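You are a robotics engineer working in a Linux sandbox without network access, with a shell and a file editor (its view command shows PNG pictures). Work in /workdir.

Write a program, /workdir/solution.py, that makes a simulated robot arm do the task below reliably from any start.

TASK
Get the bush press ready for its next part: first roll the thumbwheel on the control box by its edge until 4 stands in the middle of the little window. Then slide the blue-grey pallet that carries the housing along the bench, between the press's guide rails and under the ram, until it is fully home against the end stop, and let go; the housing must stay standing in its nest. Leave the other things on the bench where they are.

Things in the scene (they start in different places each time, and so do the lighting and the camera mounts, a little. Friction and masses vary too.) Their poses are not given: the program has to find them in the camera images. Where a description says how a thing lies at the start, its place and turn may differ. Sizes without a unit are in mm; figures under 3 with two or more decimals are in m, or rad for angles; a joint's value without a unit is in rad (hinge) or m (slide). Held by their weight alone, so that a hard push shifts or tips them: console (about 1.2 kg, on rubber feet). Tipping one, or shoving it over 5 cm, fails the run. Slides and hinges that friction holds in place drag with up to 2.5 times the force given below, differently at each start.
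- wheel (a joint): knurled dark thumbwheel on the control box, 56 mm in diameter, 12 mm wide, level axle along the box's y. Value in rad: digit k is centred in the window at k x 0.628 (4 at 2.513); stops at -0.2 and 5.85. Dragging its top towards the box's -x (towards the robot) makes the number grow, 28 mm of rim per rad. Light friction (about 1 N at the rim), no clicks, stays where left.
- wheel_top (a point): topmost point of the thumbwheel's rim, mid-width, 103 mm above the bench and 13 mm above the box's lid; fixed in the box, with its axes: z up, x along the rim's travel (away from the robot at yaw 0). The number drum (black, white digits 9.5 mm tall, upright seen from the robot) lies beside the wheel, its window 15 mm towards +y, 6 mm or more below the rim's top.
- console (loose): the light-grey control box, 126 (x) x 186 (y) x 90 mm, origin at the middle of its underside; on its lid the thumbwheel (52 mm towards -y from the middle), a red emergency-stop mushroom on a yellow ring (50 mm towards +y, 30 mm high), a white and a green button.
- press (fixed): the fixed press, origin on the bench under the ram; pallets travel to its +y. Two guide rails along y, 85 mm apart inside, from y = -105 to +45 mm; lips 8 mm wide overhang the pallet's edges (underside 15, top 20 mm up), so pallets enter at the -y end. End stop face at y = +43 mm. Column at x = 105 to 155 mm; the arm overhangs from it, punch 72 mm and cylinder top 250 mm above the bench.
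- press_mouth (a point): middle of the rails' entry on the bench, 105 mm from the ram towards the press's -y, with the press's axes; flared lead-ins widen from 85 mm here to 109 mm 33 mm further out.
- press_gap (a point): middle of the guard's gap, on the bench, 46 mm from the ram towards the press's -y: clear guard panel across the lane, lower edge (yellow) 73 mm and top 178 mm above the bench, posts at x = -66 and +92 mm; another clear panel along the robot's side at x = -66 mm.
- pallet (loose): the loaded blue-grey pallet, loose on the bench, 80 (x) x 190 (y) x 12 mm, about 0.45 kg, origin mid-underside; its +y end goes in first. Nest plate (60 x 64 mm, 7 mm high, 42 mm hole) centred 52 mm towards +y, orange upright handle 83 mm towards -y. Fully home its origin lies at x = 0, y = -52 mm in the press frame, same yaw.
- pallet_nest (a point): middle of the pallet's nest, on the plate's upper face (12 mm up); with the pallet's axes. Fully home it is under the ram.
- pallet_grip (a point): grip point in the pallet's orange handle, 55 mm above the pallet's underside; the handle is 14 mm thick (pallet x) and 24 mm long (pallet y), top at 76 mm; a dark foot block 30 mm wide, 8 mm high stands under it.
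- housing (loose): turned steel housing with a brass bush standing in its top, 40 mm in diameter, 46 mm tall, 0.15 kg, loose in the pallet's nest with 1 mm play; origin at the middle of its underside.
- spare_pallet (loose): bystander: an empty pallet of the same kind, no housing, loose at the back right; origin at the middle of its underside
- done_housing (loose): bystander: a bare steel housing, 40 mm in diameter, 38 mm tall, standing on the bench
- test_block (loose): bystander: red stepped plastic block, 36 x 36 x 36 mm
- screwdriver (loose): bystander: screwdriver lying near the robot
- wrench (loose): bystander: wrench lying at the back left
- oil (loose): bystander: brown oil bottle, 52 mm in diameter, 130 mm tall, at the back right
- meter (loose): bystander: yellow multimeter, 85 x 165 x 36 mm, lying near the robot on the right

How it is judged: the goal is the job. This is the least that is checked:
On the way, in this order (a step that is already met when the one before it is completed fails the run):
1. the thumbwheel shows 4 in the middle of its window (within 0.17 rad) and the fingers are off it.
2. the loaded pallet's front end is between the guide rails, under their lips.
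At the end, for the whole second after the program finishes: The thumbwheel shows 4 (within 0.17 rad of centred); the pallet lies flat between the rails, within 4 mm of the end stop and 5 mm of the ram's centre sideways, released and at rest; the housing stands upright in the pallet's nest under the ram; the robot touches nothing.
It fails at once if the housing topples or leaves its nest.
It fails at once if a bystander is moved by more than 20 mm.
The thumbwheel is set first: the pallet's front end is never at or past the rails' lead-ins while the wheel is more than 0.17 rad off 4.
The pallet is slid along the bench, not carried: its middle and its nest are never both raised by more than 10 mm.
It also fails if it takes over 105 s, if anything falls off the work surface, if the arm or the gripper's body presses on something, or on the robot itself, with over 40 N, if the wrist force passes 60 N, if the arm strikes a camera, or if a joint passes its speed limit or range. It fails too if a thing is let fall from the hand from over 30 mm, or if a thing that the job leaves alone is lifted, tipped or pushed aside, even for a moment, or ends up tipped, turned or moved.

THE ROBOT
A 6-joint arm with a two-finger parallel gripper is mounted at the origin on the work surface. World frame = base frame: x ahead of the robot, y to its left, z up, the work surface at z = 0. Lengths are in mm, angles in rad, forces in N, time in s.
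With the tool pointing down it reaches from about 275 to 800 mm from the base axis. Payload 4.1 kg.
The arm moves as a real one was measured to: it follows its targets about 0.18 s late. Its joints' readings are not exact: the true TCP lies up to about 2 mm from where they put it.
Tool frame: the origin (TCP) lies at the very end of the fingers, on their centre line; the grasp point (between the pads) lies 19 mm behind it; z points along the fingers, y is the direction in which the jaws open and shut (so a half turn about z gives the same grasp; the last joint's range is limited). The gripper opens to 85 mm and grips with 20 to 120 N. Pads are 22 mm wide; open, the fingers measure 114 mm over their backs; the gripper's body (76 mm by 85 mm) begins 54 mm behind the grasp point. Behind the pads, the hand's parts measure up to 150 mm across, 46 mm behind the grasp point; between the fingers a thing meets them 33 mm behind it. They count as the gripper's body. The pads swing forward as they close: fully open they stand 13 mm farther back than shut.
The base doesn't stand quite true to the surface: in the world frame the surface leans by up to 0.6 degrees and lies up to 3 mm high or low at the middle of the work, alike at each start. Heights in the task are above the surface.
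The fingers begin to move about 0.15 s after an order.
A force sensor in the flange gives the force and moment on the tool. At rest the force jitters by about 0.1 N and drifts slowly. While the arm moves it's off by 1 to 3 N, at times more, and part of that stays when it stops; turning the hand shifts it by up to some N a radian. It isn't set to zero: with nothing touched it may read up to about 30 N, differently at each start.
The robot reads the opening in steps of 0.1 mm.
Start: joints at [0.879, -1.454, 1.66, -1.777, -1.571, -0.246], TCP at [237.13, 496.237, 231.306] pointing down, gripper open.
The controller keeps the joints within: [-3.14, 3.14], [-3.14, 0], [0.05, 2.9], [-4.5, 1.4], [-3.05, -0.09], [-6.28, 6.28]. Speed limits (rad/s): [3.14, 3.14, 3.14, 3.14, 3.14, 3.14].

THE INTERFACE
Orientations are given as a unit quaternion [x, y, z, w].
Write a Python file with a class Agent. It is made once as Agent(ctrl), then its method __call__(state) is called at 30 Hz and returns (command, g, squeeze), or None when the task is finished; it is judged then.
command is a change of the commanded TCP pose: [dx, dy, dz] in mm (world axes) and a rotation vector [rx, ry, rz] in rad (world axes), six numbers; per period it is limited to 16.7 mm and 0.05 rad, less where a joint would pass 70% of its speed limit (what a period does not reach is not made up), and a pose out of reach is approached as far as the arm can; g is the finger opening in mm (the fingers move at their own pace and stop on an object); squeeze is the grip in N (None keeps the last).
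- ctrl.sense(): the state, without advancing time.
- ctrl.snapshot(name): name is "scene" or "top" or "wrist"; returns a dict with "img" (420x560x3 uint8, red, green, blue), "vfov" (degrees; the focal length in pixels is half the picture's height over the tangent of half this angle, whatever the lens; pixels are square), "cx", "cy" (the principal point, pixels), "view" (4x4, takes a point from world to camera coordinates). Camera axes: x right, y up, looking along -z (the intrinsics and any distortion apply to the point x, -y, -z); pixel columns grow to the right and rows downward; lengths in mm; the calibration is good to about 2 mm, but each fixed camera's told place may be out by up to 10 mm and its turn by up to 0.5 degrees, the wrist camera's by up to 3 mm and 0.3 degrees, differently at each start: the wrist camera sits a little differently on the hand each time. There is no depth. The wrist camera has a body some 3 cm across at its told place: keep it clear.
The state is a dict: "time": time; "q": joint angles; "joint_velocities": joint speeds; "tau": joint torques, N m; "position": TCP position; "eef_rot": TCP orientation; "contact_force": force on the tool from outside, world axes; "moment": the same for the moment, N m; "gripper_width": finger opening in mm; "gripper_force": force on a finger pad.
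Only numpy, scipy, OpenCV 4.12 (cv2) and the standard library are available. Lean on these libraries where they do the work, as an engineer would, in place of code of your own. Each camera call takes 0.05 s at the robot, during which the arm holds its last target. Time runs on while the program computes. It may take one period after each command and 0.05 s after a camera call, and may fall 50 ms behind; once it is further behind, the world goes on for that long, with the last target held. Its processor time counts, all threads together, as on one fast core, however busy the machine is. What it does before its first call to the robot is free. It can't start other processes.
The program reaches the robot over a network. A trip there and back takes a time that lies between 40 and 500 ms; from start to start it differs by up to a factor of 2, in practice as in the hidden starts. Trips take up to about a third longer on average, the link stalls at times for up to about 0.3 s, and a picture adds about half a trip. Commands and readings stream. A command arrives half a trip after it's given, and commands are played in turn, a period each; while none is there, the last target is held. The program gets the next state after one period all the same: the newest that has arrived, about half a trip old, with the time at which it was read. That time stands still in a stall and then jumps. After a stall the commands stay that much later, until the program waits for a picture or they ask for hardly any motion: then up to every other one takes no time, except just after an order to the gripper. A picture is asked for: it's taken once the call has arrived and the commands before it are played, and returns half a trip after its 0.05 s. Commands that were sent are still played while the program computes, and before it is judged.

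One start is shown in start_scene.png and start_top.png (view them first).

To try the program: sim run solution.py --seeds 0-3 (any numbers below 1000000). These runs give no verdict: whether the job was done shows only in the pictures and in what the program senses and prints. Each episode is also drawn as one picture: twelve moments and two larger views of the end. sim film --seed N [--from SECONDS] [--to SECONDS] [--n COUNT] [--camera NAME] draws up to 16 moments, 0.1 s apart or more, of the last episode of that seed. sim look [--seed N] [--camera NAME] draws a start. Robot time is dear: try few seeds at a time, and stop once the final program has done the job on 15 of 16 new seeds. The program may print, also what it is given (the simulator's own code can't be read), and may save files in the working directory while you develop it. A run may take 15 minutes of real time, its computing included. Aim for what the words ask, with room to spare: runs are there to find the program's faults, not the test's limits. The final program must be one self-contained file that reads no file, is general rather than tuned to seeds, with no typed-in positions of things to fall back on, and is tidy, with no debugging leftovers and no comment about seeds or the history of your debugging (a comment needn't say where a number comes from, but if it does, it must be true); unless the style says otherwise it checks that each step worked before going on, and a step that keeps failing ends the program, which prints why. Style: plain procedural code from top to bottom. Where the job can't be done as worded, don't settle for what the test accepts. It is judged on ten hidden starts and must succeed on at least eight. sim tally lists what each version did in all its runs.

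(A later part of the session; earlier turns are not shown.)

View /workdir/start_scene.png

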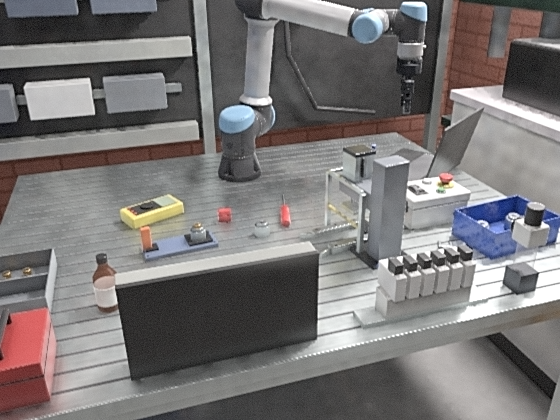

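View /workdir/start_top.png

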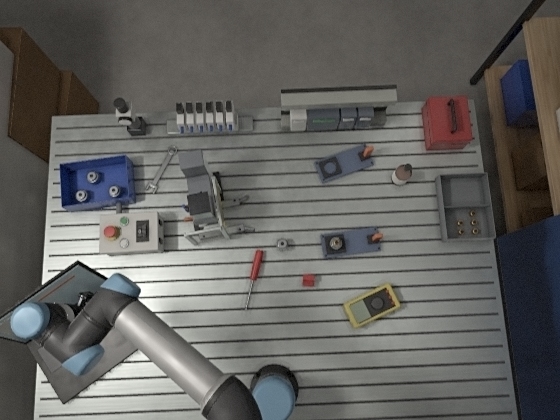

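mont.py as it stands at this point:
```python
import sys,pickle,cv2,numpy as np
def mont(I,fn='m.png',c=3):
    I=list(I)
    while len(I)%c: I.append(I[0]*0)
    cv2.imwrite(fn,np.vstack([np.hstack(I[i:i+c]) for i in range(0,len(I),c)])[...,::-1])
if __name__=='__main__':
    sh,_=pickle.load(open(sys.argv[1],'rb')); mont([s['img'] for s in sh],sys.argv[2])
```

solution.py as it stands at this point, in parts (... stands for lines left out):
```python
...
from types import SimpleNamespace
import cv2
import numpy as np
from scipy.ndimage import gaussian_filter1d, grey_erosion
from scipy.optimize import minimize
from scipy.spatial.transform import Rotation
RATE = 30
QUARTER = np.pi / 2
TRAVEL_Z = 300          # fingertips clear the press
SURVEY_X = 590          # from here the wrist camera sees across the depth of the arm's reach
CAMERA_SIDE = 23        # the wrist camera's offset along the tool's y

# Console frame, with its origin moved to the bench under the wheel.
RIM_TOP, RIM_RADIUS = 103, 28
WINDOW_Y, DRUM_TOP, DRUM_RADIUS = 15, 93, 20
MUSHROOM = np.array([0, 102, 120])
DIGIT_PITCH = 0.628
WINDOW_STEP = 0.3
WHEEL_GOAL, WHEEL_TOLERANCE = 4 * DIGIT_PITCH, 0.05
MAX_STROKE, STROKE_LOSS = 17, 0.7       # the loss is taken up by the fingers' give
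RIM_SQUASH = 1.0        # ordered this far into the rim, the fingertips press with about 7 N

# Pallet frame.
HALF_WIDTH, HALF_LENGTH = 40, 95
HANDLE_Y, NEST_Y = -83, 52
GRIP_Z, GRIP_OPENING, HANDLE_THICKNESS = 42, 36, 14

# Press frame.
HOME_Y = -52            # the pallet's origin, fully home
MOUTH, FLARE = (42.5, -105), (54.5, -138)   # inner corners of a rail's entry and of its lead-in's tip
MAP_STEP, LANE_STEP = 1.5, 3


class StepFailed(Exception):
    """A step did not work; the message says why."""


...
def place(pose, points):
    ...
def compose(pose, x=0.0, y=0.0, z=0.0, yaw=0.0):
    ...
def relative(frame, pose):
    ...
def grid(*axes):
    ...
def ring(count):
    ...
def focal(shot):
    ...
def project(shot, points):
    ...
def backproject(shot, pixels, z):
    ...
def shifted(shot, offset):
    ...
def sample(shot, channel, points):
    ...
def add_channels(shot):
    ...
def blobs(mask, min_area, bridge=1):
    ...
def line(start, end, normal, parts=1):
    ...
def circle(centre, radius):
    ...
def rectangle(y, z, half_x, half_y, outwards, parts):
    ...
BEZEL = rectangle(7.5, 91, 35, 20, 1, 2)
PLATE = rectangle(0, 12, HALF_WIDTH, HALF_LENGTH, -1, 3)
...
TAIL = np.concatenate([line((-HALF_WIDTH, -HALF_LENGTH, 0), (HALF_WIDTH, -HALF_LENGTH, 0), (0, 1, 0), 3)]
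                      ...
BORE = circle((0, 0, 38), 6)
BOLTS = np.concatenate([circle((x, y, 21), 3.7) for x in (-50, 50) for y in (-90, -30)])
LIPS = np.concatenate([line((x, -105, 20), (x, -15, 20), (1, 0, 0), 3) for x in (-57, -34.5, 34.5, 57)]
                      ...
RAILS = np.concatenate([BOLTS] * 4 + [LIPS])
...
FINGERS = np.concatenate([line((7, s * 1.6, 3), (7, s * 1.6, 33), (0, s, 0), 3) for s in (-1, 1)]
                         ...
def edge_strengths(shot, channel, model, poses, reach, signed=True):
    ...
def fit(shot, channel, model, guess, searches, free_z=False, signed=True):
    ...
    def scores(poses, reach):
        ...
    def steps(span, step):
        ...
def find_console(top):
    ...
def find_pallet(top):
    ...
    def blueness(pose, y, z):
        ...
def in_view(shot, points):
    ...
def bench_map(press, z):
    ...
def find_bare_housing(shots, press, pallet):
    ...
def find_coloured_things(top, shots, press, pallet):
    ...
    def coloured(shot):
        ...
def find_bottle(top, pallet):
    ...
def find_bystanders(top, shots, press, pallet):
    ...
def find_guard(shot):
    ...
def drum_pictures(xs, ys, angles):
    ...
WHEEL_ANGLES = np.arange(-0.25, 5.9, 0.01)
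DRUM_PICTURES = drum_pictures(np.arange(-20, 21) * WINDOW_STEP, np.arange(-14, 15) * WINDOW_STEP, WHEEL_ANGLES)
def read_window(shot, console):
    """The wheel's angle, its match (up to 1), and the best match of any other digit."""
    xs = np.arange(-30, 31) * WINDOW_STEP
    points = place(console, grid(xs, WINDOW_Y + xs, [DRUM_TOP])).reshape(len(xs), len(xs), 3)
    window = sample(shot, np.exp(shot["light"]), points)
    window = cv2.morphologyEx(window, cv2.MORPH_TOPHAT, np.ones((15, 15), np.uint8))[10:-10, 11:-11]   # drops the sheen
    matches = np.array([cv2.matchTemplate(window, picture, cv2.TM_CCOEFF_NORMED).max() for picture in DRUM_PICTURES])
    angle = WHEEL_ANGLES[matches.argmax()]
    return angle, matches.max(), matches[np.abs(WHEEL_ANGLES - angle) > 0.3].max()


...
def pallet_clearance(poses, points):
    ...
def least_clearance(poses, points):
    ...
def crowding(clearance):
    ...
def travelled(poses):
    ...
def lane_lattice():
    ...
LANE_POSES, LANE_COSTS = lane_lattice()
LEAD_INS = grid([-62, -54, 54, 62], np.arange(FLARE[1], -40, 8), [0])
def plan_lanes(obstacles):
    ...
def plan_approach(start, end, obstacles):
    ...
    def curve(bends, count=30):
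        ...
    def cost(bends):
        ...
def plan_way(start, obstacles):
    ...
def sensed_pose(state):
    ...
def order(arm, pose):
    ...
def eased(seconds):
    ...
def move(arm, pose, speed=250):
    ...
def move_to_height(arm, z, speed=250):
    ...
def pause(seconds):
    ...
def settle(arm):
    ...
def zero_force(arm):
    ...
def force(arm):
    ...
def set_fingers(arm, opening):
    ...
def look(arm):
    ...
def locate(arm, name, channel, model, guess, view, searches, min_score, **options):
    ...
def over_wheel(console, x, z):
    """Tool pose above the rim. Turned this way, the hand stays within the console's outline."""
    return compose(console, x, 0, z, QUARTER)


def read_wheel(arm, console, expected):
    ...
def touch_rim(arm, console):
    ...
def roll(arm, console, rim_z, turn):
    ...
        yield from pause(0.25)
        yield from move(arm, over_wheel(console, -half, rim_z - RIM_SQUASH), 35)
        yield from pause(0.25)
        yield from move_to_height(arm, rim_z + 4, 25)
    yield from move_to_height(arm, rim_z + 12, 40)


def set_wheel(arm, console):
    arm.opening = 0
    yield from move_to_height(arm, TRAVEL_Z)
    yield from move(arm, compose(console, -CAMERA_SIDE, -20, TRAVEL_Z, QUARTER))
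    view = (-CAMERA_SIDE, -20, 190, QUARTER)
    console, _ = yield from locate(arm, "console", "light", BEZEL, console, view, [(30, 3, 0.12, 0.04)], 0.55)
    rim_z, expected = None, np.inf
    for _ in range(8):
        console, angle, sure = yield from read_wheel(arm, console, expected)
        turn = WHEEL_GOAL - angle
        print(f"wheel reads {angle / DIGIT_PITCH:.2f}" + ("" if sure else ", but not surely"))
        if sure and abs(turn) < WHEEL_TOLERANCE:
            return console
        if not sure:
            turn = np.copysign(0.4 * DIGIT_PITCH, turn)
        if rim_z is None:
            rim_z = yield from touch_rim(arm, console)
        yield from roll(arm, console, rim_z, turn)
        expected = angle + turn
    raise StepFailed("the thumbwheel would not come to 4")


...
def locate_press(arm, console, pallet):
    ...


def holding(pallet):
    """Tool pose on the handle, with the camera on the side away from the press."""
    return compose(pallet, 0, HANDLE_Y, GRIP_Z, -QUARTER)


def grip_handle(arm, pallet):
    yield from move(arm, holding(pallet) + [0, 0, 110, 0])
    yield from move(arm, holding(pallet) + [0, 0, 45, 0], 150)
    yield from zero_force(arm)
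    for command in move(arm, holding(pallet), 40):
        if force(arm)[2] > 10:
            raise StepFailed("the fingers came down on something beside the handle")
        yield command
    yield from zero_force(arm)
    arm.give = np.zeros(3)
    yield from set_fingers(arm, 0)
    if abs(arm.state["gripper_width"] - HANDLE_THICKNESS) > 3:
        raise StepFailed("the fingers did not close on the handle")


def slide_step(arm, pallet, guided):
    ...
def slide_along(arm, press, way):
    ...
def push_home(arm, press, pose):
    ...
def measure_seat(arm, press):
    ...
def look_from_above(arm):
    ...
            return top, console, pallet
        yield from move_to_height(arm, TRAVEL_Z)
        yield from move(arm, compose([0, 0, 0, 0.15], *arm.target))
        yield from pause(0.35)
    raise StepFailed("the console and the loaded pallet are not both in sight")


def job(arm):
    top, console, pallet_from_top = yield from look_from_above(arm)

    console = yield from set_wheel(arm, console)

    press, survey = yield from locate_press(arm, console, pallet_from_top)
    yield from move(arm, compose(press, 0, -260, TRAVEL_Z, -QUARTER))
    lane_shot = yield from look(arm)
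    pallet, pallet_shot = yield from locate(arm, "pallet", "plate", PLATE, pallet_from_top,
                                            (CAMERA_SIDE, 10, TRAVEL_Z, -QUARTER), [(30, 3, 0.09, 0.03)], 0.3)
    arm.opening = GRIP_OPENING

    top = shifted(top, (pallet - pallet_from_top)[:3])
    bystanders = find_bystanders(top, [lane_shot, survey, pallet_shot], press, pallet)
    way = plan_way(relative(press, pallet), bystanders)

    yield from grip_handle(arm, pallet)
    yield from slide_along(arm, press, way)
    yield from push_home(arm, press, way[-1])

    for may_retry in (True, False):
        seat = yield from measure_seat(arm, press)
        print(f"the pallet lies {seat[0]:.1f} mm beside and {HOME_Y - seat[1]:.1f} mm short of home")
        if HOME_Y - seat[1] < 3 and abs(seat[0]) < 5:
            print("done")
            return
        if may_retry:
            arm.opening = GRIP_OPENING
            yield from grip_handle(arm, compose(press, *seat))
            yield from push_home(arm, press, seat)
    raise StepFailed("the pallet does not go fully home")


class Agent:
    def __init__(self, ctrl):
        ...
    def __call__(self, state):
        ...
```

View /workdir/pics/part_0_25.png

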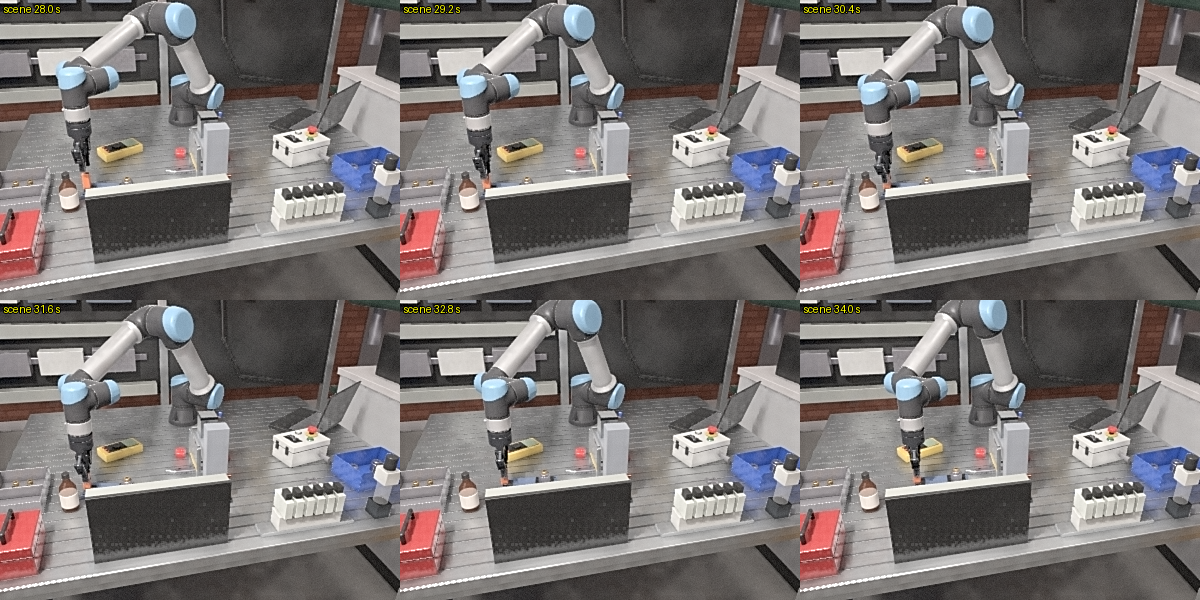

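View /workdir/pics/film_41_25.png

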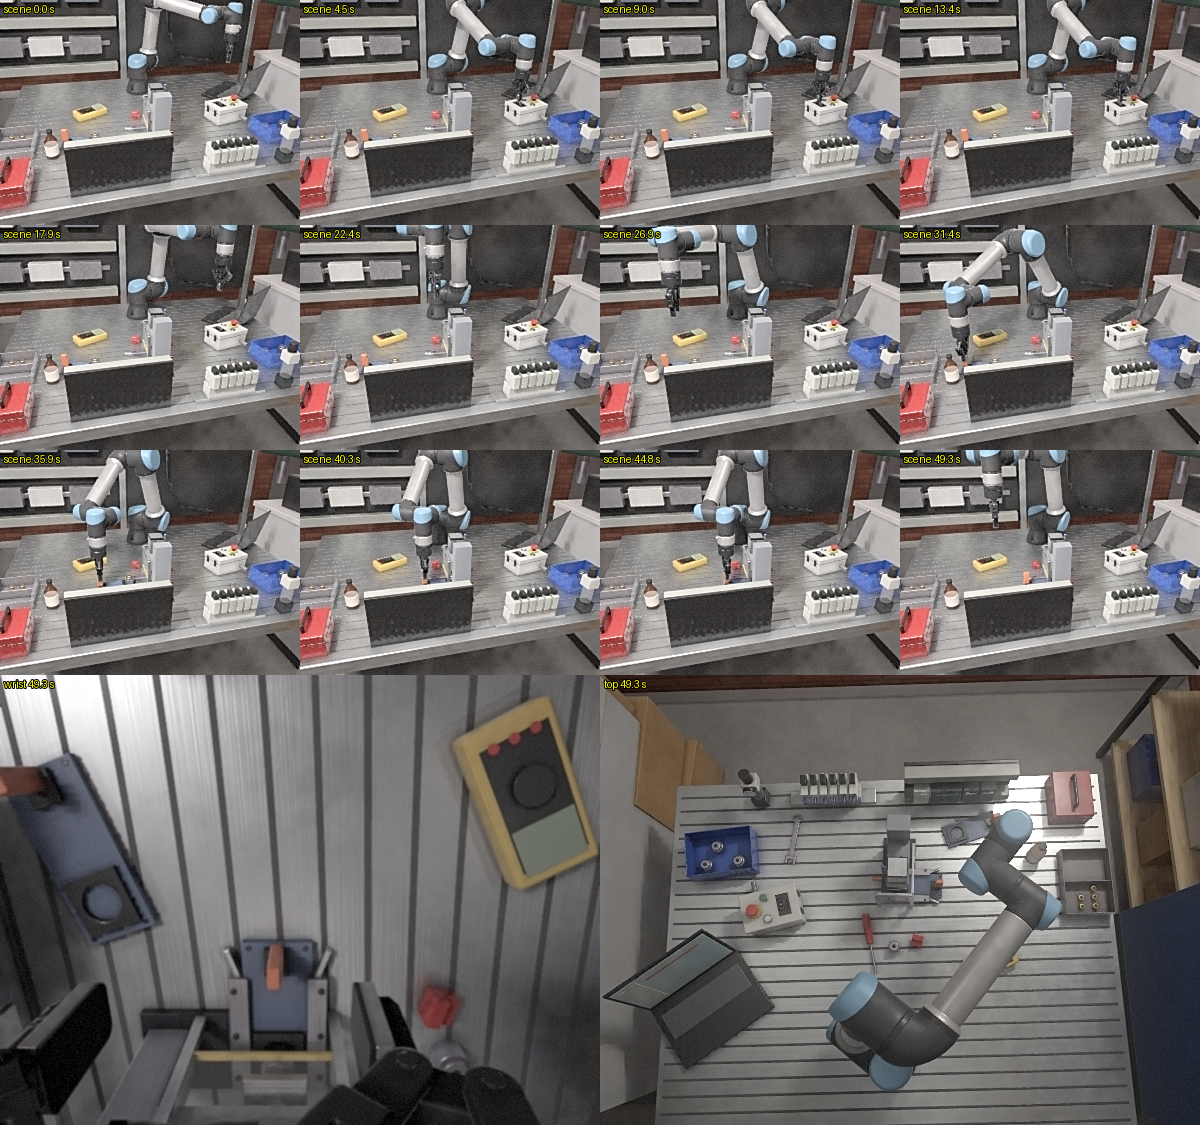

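```bash
cd /workdir; python3 - <<'E'
s=open('solution.py').read()
s=s.replace("MAX_STROKE, STROKE_LOSS = 17, 0.7       # the loss is taken up by the fingers' give","MAX_STROKE = 17\nSTROKE_LOSS = 0.7       # the rim travels this much less than the fingers do")
s=s.replace("WINDOW_STEP = 0.3\n","WINDOW_STEP = 0.3       # pixel size of the window's straightened picture\n")
s=s.replace("Turned this way, the hand stays within the console's outline.","Turned this way, the hand is narrow towards the press.")
s=s.replace("MAP_STEP, LANE_STEP = 1.5, 3","MAP_STEP = 1.5          # cell size of the map of the bystanders\nLANE_STEP = 3           # spacing of the planned poses along the rails")
s=s.replace('''    window = cv2.morphologyEx(window, cv2.MORPH_TOPHAT, np.ones((15, 15), np.uint8))[10:-10, 11:-11]   # drops the sheen''','''    # The top hat keeps the thin strokes and drops the sheen on the drum.
    window = cv2.morphologyEx(window, cv2.MORPH_TOPHAT, np.ones((15, 15), np.uint8))[10:-10, 11:-11]''')
s=s.replace('''        if HOME_Y - seat[1] < 3 and abs(seat[0]) < 5:
            print("done")
            return''','''        if HOME_Y - seat[1] < 3 and abs(seat[0]) < 5:
            return''')
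s=s.replace('''def job(arm):
''','''def job(arm):
    """Set the wheel, survey the lane, slide the pallet home and check that it is."""
''')
s=s.replace('''def set_wheel(arm, console):
''','''def set_wheel(arm, console):
    """Read and roll in turn until the 4 is centred; the console's measured pose."""
''')
s=s.replace('''def grip_handle(arm, pallet):
''','''def grip_handle(arm, pallet):
    """Come down around the handle and close on it."""
''')
open('solution.py','w').write(s)
E
awk 'length>120' solution.py
cat solution.py - > e6.py <<'E'
_ph=push_home;_n=[0]
def push_home(arm,press,pose):
    _n[0]+=1
    if _n[0]==1:
        yield from set_fingers(arm, GRIP_OPENING); yield from move_to_height(arm,110,100)
    else: yield from _ph(arm,press,pose)
E
sim run e6.py --seeds 0
cat > endcmp.py <<'E'
import sys,glob,subprocess,cv2,numpy as np,os
from mont import mont
I=[]
for s in sys.argv[1:]:
    f=max(glob.glob(f'pics/film_*_{s}.png'),key=os.path.getmtime);F=cv2.imread(f)[...,::-1]
    p=subprocess.run(['sim','look','--seed',s,'--camera','top'],capture_output=True,text=True).stdout.split()[-1]
    a=cv2.resize(cv2.imread(p,0),(600,450),interpolation=cv2.INTER_CUBIC).astype(float);b=cv2.cvtColor(F[675:,600:].copy(),cv2.COLOR_RGB2GRAY).astype(float)
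    b=np.clip(b*np.median(a)/np.median(b),0,255)
    I+=[cv2.resize(F[675:,:600],(440,330),interpolation=cv2.INTER_AREA),cv2.resize(np.dstack([a,b,b]).astype('u1')[70:370,100:500],(440,330),interpolation=cv2.INTER_CUBIC)]
mont(I,'m.png',4)
E
sim run solution.py --seeds 1001-1004; python3 endcmp.py 1001 1002 1003 1004
```

View /workdir/m.png

```text
seed 0: ran (52.83 s, 0.79 s of it while the program computed)
  peaks (forces smoothed over 0.04 s; joint_speed as a share of its limit): {'wrist_N': 13.78, 'joint_speed': 0.41}
  printed:
    wheel reads 1.53
    wheel reads 3.93
    the pallet's way passes the bystanders at 54 mm or more
    the pallet lies -0.2 mm beside and 11.3 mm short of home
    the pallet lies -0.5 mm beside and -0.6 mm short of home
seed 0 drawn, picture: /workdir/pics/film_42_0.png
1 run
seed 1001: ran (53.73 s, 1.04 s of it while the program computed)
  peaks (forces smoothed over 0.04 s; joint_speed as a share of its limit): {'wrist_N': 14.01, 'joint_speed': 0.34}
  printed:
    wheel reads 0.41
    wheel reads 3.96
    the pallet's way passes the bystanders at 11 mm or more
    the pallet lies -0.7 mm beside and -0.8 mm short of home
seed 1002: ran (48.26 s, 0.81 s of it while the program computed)
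  peaks (forces smoothed over 0.04 s; joint_speed as a share of its limit): {'wrist_N': 15.54, 'joint_speed': 0.33}
  printed:
    wheel reads 2.32
    wheel reads 3.95
    the pallet's way passes the bystanders at 57 mm or more
    the pallet lies -2.1 mm beside and 0.5 mm short of home
seed 1003: ran (45.83 s, 0.8 s of it while the program computed)
  peaks (forces smoothed over 0.04 s; joint_speed as a share of its limit): {'wrist_N': 15.03, 'joint_speed': 0.39}
  printed:
    wheel reads 2.69
    wheel reads 3.96
    the pallet's way passes the bystanders at 31 mm or more
    the pallet lies -0.7 mm beside and -0.5 mm short of home
seed 1004: ran (52.44 s, 0.97 s of it while the program computed)
  peaks (forces smoothed over 0.04 s; joint_speed as a share of its limit): {'wrist_N': 15.85, 'joint_speed': 0.47}
  printed:
    wheel reads 0.76
    wheel reads 3.89
    wheel reads 4.00
    the pallet's way passes the bystanders at 40 mm or more
    the pallet lies -0.7 mm beside and 0.7 mm short of home
seed 1001 drawn, picture: /workdir/pics/film_46_1001.png
seed 1002 drawn, picture: /workdir/pics/film_46_1002.png
seed 1003 drawn, picture: /workdir/pics/film_46_1003.png
seed 1004 drawn, picture: /workdir/pics/film_46_1004.png
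4 run
```

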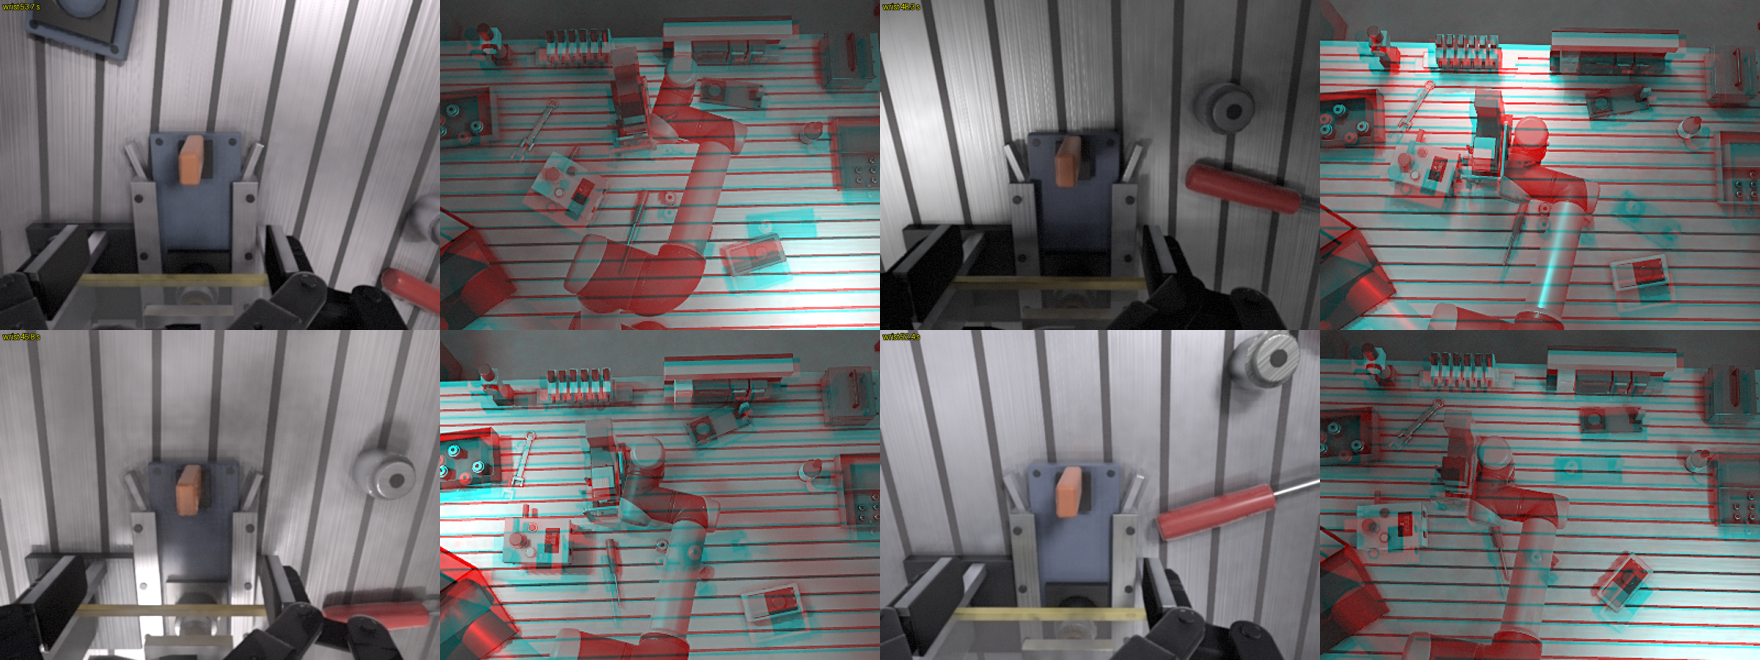

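```bash
cd /workdir; python3 - <<'E'
d=open('endcmp.py').read()
d=d.replace("    b=np.clip(b*","""    sift=cv2.SIFT_create();k1,d1=sift.detectAndCompute(a.astype('u1'),None);k2,d2=sift.detectAndCompute(b.astype('u1'),None)
    m=cv2.BFMatcher(crossCheck=True).match(d1,d2)
    H,_=cv2.findHomography(np.float32([k1[x.queryIdx].pt for x in m]),np.float32([k2[x.trainIdx].pt for x in m]),cv2.RANSAC,1.5)
    a=cv2.warpPerspective(a,H,(600,450))
    b=np.clip(b*""")
open('endcmp.py','w').write(d)
E
sim run solution.py --seeds 1005-1010 | grep -v drawn; python3 endcmp.py $(seq 1001 1010)
```

View /workdir/m.png

```text
seed 1005: ran (47.58 s, 0.87 s of it while the program computed)
  peaks (forces smoothed over 0.04 s; joint_speed as a share of its limit): {'wrist_N': 13.0, 'joint_speed': 0.41}
  printed:
    wheel reads 2.01
    wheel reads 3.95
    the pallet's way passes the bystanders at 39 mm or more
    the pallet lies -0.3 mm beside and -0.4 mm short of home
seed 1006: ran (25.78 s, 0.85 s of it while the program computed)
  peaks (forces smoothed over 0.04 s; joint_speed as a share of its limit): {'wrist_N': 9.19, 'joint_speed': 0.46}
  printed:
    wheel reads 1.89
    wheel reads 3.95
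    Stopped: a bystander blocks the way into the rails, and it is not to be moved.
seed 1007: ran (49.23 s, 0.91 s of it while the program computed)
  peaks (forces smoothed over 0.04 s; joint_speed as a share of its limit): {'wrist_N': 15.25, 'joint_speed': 0.55}
  printed:
    wheel reads 0.99
    wheel reads 3.95
    the pallet's way passes the bystanders at 27 mm or more
    the pallet lies -0.1 mm beside and -0.9 mm short of home
seed 1008: ran (51.6 s, 1.13 s of it while the program computed)
  peaks (forces smoothed over 0.04 s; joint_speed as a share of its limit): {'wrist_N': 12.66, 'joint_speed': 0.32}
  printed:
    wheel reads 6.72, but not surely
    wheel reads 0.29
    wheel reads 3.95
    the pallet's way passes the bystanders at 20 mm or more
    the pallet lies -0.9 mm beside and 0.0 mm short of home
seed 1009: ran (52.68 s, 0.83 s of it while the program computed)
  peaks (forces smoothed over 0.04 s; joint_speed as a share of its limit): {'wrist_N': 18.8, 'joint_speed': 0.42}
  printed:
    wheel reads 0.08
    wheel reads 3.93
    the pallet's way passes the bystanders at 50 mm or more
    the pallet lies -0.6 mm beside and -0.0 mm short of home
seed 1010: ran (51.28 s, 0.76 s of it while the program computed)
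  peaks (forces smoothed over 0.04 s; joint_speed as a share of its limit): {'wrist_N': 13.28, 'joint_speed': 0.42}
  printed:
    wheel reads 0.22
    wheel reads 3.95
    the pallet's way passes the bystanders at 36 mm or more
    the pallet lies -0.0 mm beside and -1.3 mm short of home
6 run
```

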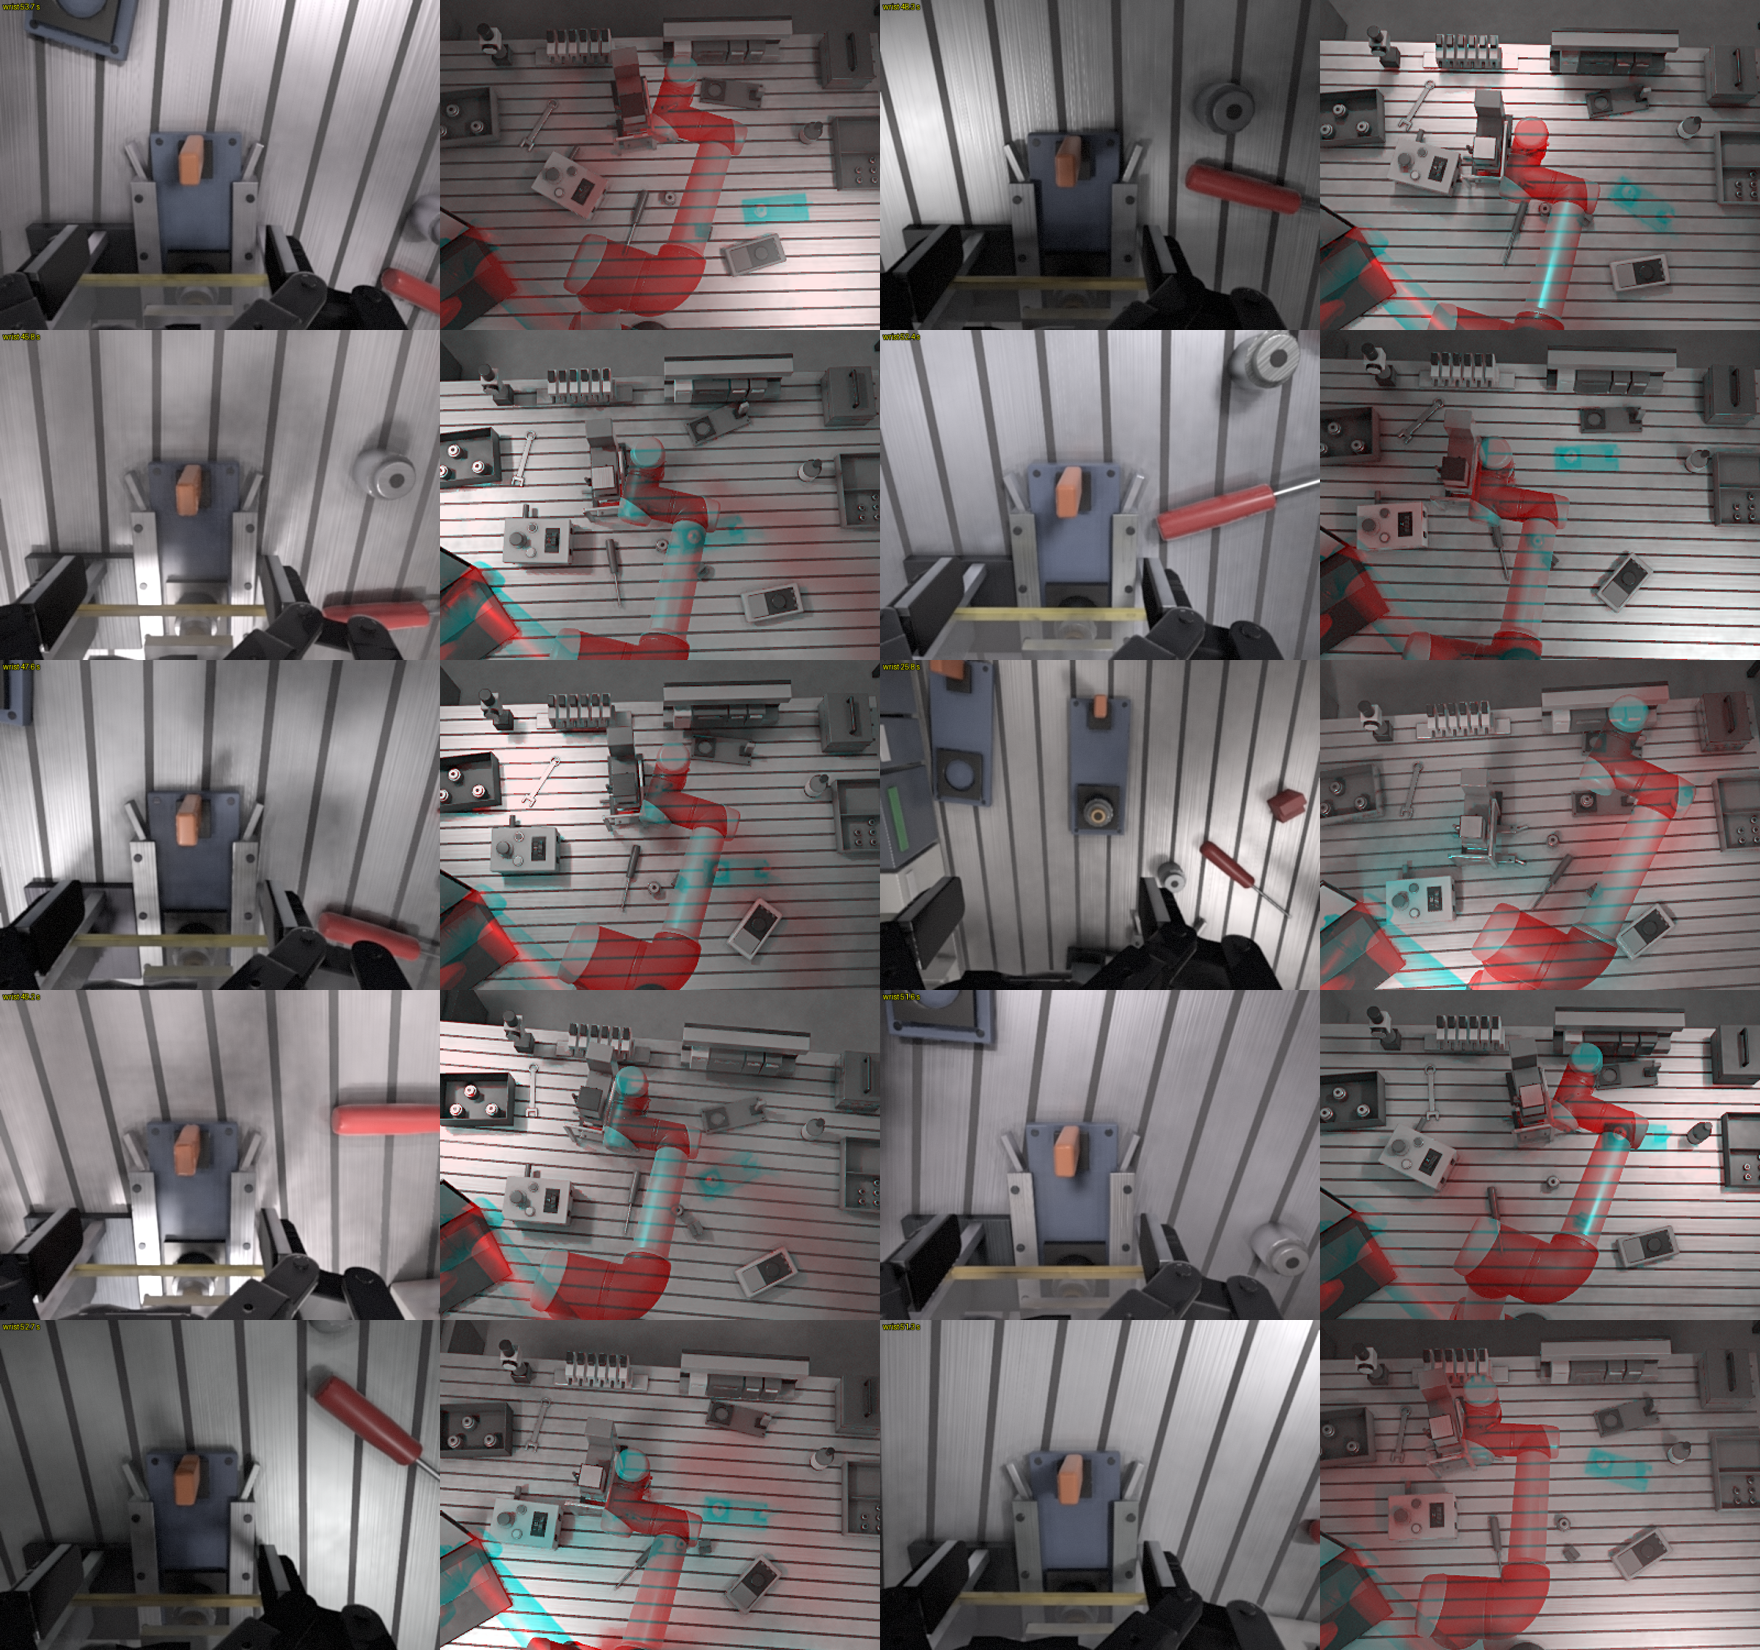

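```bash
cd /workdir; sim run solution.py --seeds 1011-1016 | grep -v drawn; python3 endcmp.py $(seq 1011 1016); p=$(sim look --seed 1006 --camera top | awk '{print $NF}'); python3 -c "
import cv2;cv2.imwrite('m1.png',cv2.resize(cv2.imread('$p')[130:290,180:420],None,fx=4,fy=4,interpolation=cv2.INTER_CUBIC))"; sim tally | tail -8
```

View /workdir/m.png

View /workdir/m1.png

```text
seed 1011: ran (48.02 s, 1.1 s of it while the program computed)
  peaks (forces smoothed over 0.04 s; joint_speed as a share of its limit): {'wrist_N': 15.92, 'joint_speed': 0.46}
  printed:
    wheel reads 2.75, but not surely
    wheel reads 3.12
    wheel reads 4.00
    the pallet's way passes the bystanders at 36 mm or more
    the pallet lies -0.3 mm beside and -0.8 mm short of home
seed 1012: ran (49.05 s, 0.84 s of it while the program computed)
  peaks (forces smoothed over 0.04 s; joint_speed as a share of its limit): {'wrist_N': 14.11, 'joint_speed': 0.35}
  printed:
    wheel reads 2.75
    wheel reads 3.96
    the pallet's way passes the bystanders at 48 mm or more
    the pallet lies -0.6 mm beside and -0.0 mm short of home
seed 1013: ran (44.68 s, 0.82 s of it while the program computed)
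  peaks (forces smoothed over 0.04 s; joint_speed as a share of its limit): {'wrist_N': 14.6, 'joint_speed': 0.49}
  printed:
    wheel reads 2.10
    wheel reads 3.98
    the pallet's way passes the bystanders at 40 mm or more
    the pallet lies -2.1 mm beside and -0.1 mm short of home
seed 1014: ran (51.11 s, 0.92 s of it while the program computed)
  peaks (forces smoothed over 0.04 s; joint_speed as a share of its limit): {'wrist_N': 13.74, 'joint_speed': 0.44}
  printed:
    wheel reads 1.61
    wheel reads 3.90
    wheel reads 3.98
    the pallet's way passes the bystanders at 49 mm or more
    the pallet lies -0.5 mm beside and -0.5 mm short of home
seed 1015: ran (32.73 s, 0.97 s of it while the program computed)
  peaks (forces smoothed over 0.04 s; joint_speed as a share of its limit): {'wrist_N': 8.22, 'joint_speed': 0.46}
  printed:
    wheel reads 0.91
    wheel reads 3.90
    wheel reads 4.00
    Stopped: a bystander blocks the way into the rails, and it is not to be moved.
seed 1016: ran (44.25 s, 0.82 s of it while the program computed)
  peaks (forces smoothed over 0.04 s; joint_speed as a share of its limit): {'wrist_N': 12.95, 'joint_speed': 0.37}
  printed:
    wheel reads 1.94
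    wheel reads 3.95
    the pallet's way passes the bystanders at 60 mm or more
    the pallet lies -1.2 mm beside and -0.1 mm short of home
6 run
version 6, dbg.py: 1 runs, on seeds 1; peak wrist force 8 N, highest fall 0 mm, largest shift of a thing to be left alone 0 mm
version 7, dbg.py: 1 runs, on seeds 1; peak wrist force 14 N, highest fall 0 mm, largest shift of a thing to be left alone 0 mm
version 8, dbg.py: 4 runs, on seeds 12,18-19,27; peak wrist force 18 N, highest fall 0 mm, largest shift of a thing to be left alone 0 mm
version 9, e5.py: 1 runs, on seeds 8; peak wrist force 10 N, highest fall 0 mm, largest shift of a thing to be left alone 0 mm
version 10, dbg.py: 4 runs, on seeds 18-19,25,29; peak wrist force 18 N, highest fall 0 mm, largest shift of a thing to be left alone 0 mm
version 11, dbg.py: 1 runs, on seeds 25; peak wrist force 14 N, highest fall 0 mm, largest shift of a thing to be left alone 0 mm
version 12, e6.py: 1 runs, on seeds 0; peak wrist force 14 N, highest fall 0 mm, largest shift of a thing to be left alone 0 mm
version 13, solution.py as it stands: 16 runs, on seeds 1001-1016; peak wrist force 19 N, highest fall 0 mm, largest shift of a thing to be left alone 0 mm
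```

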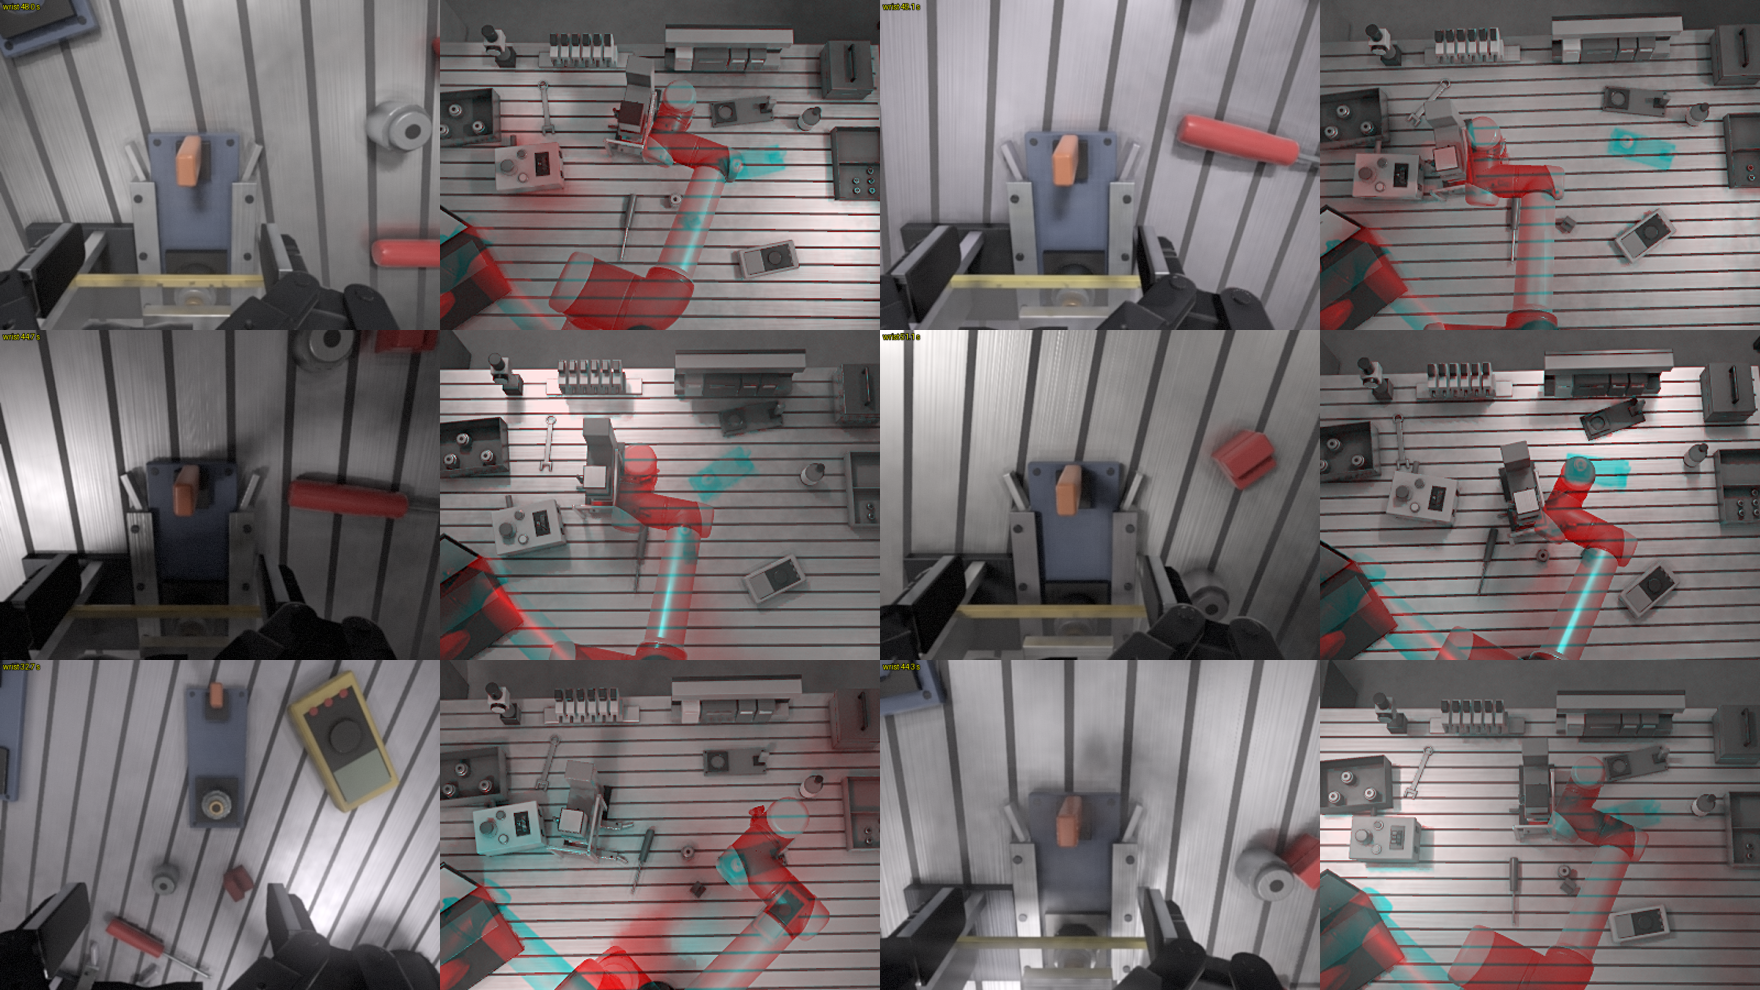

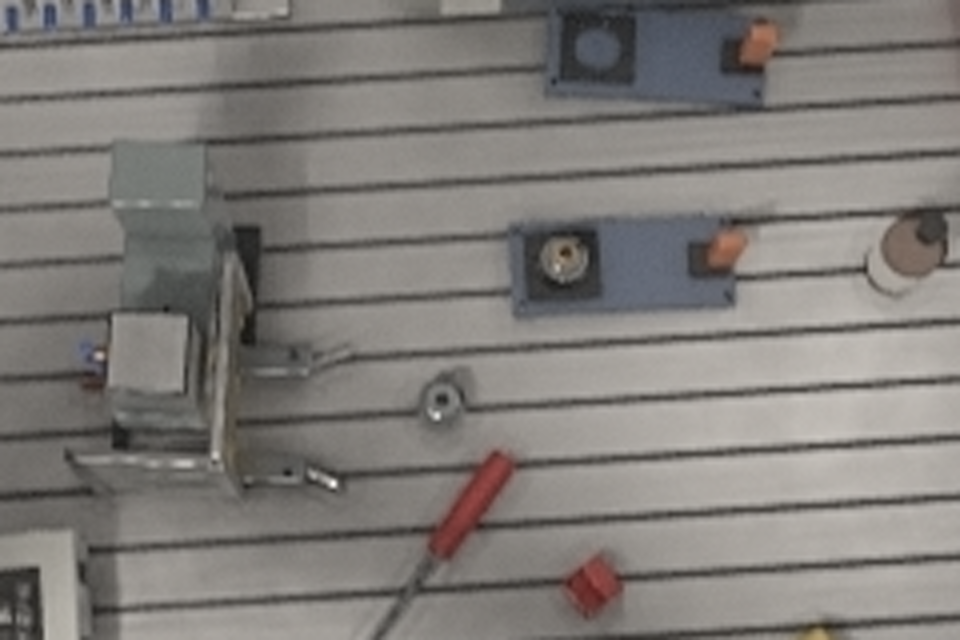

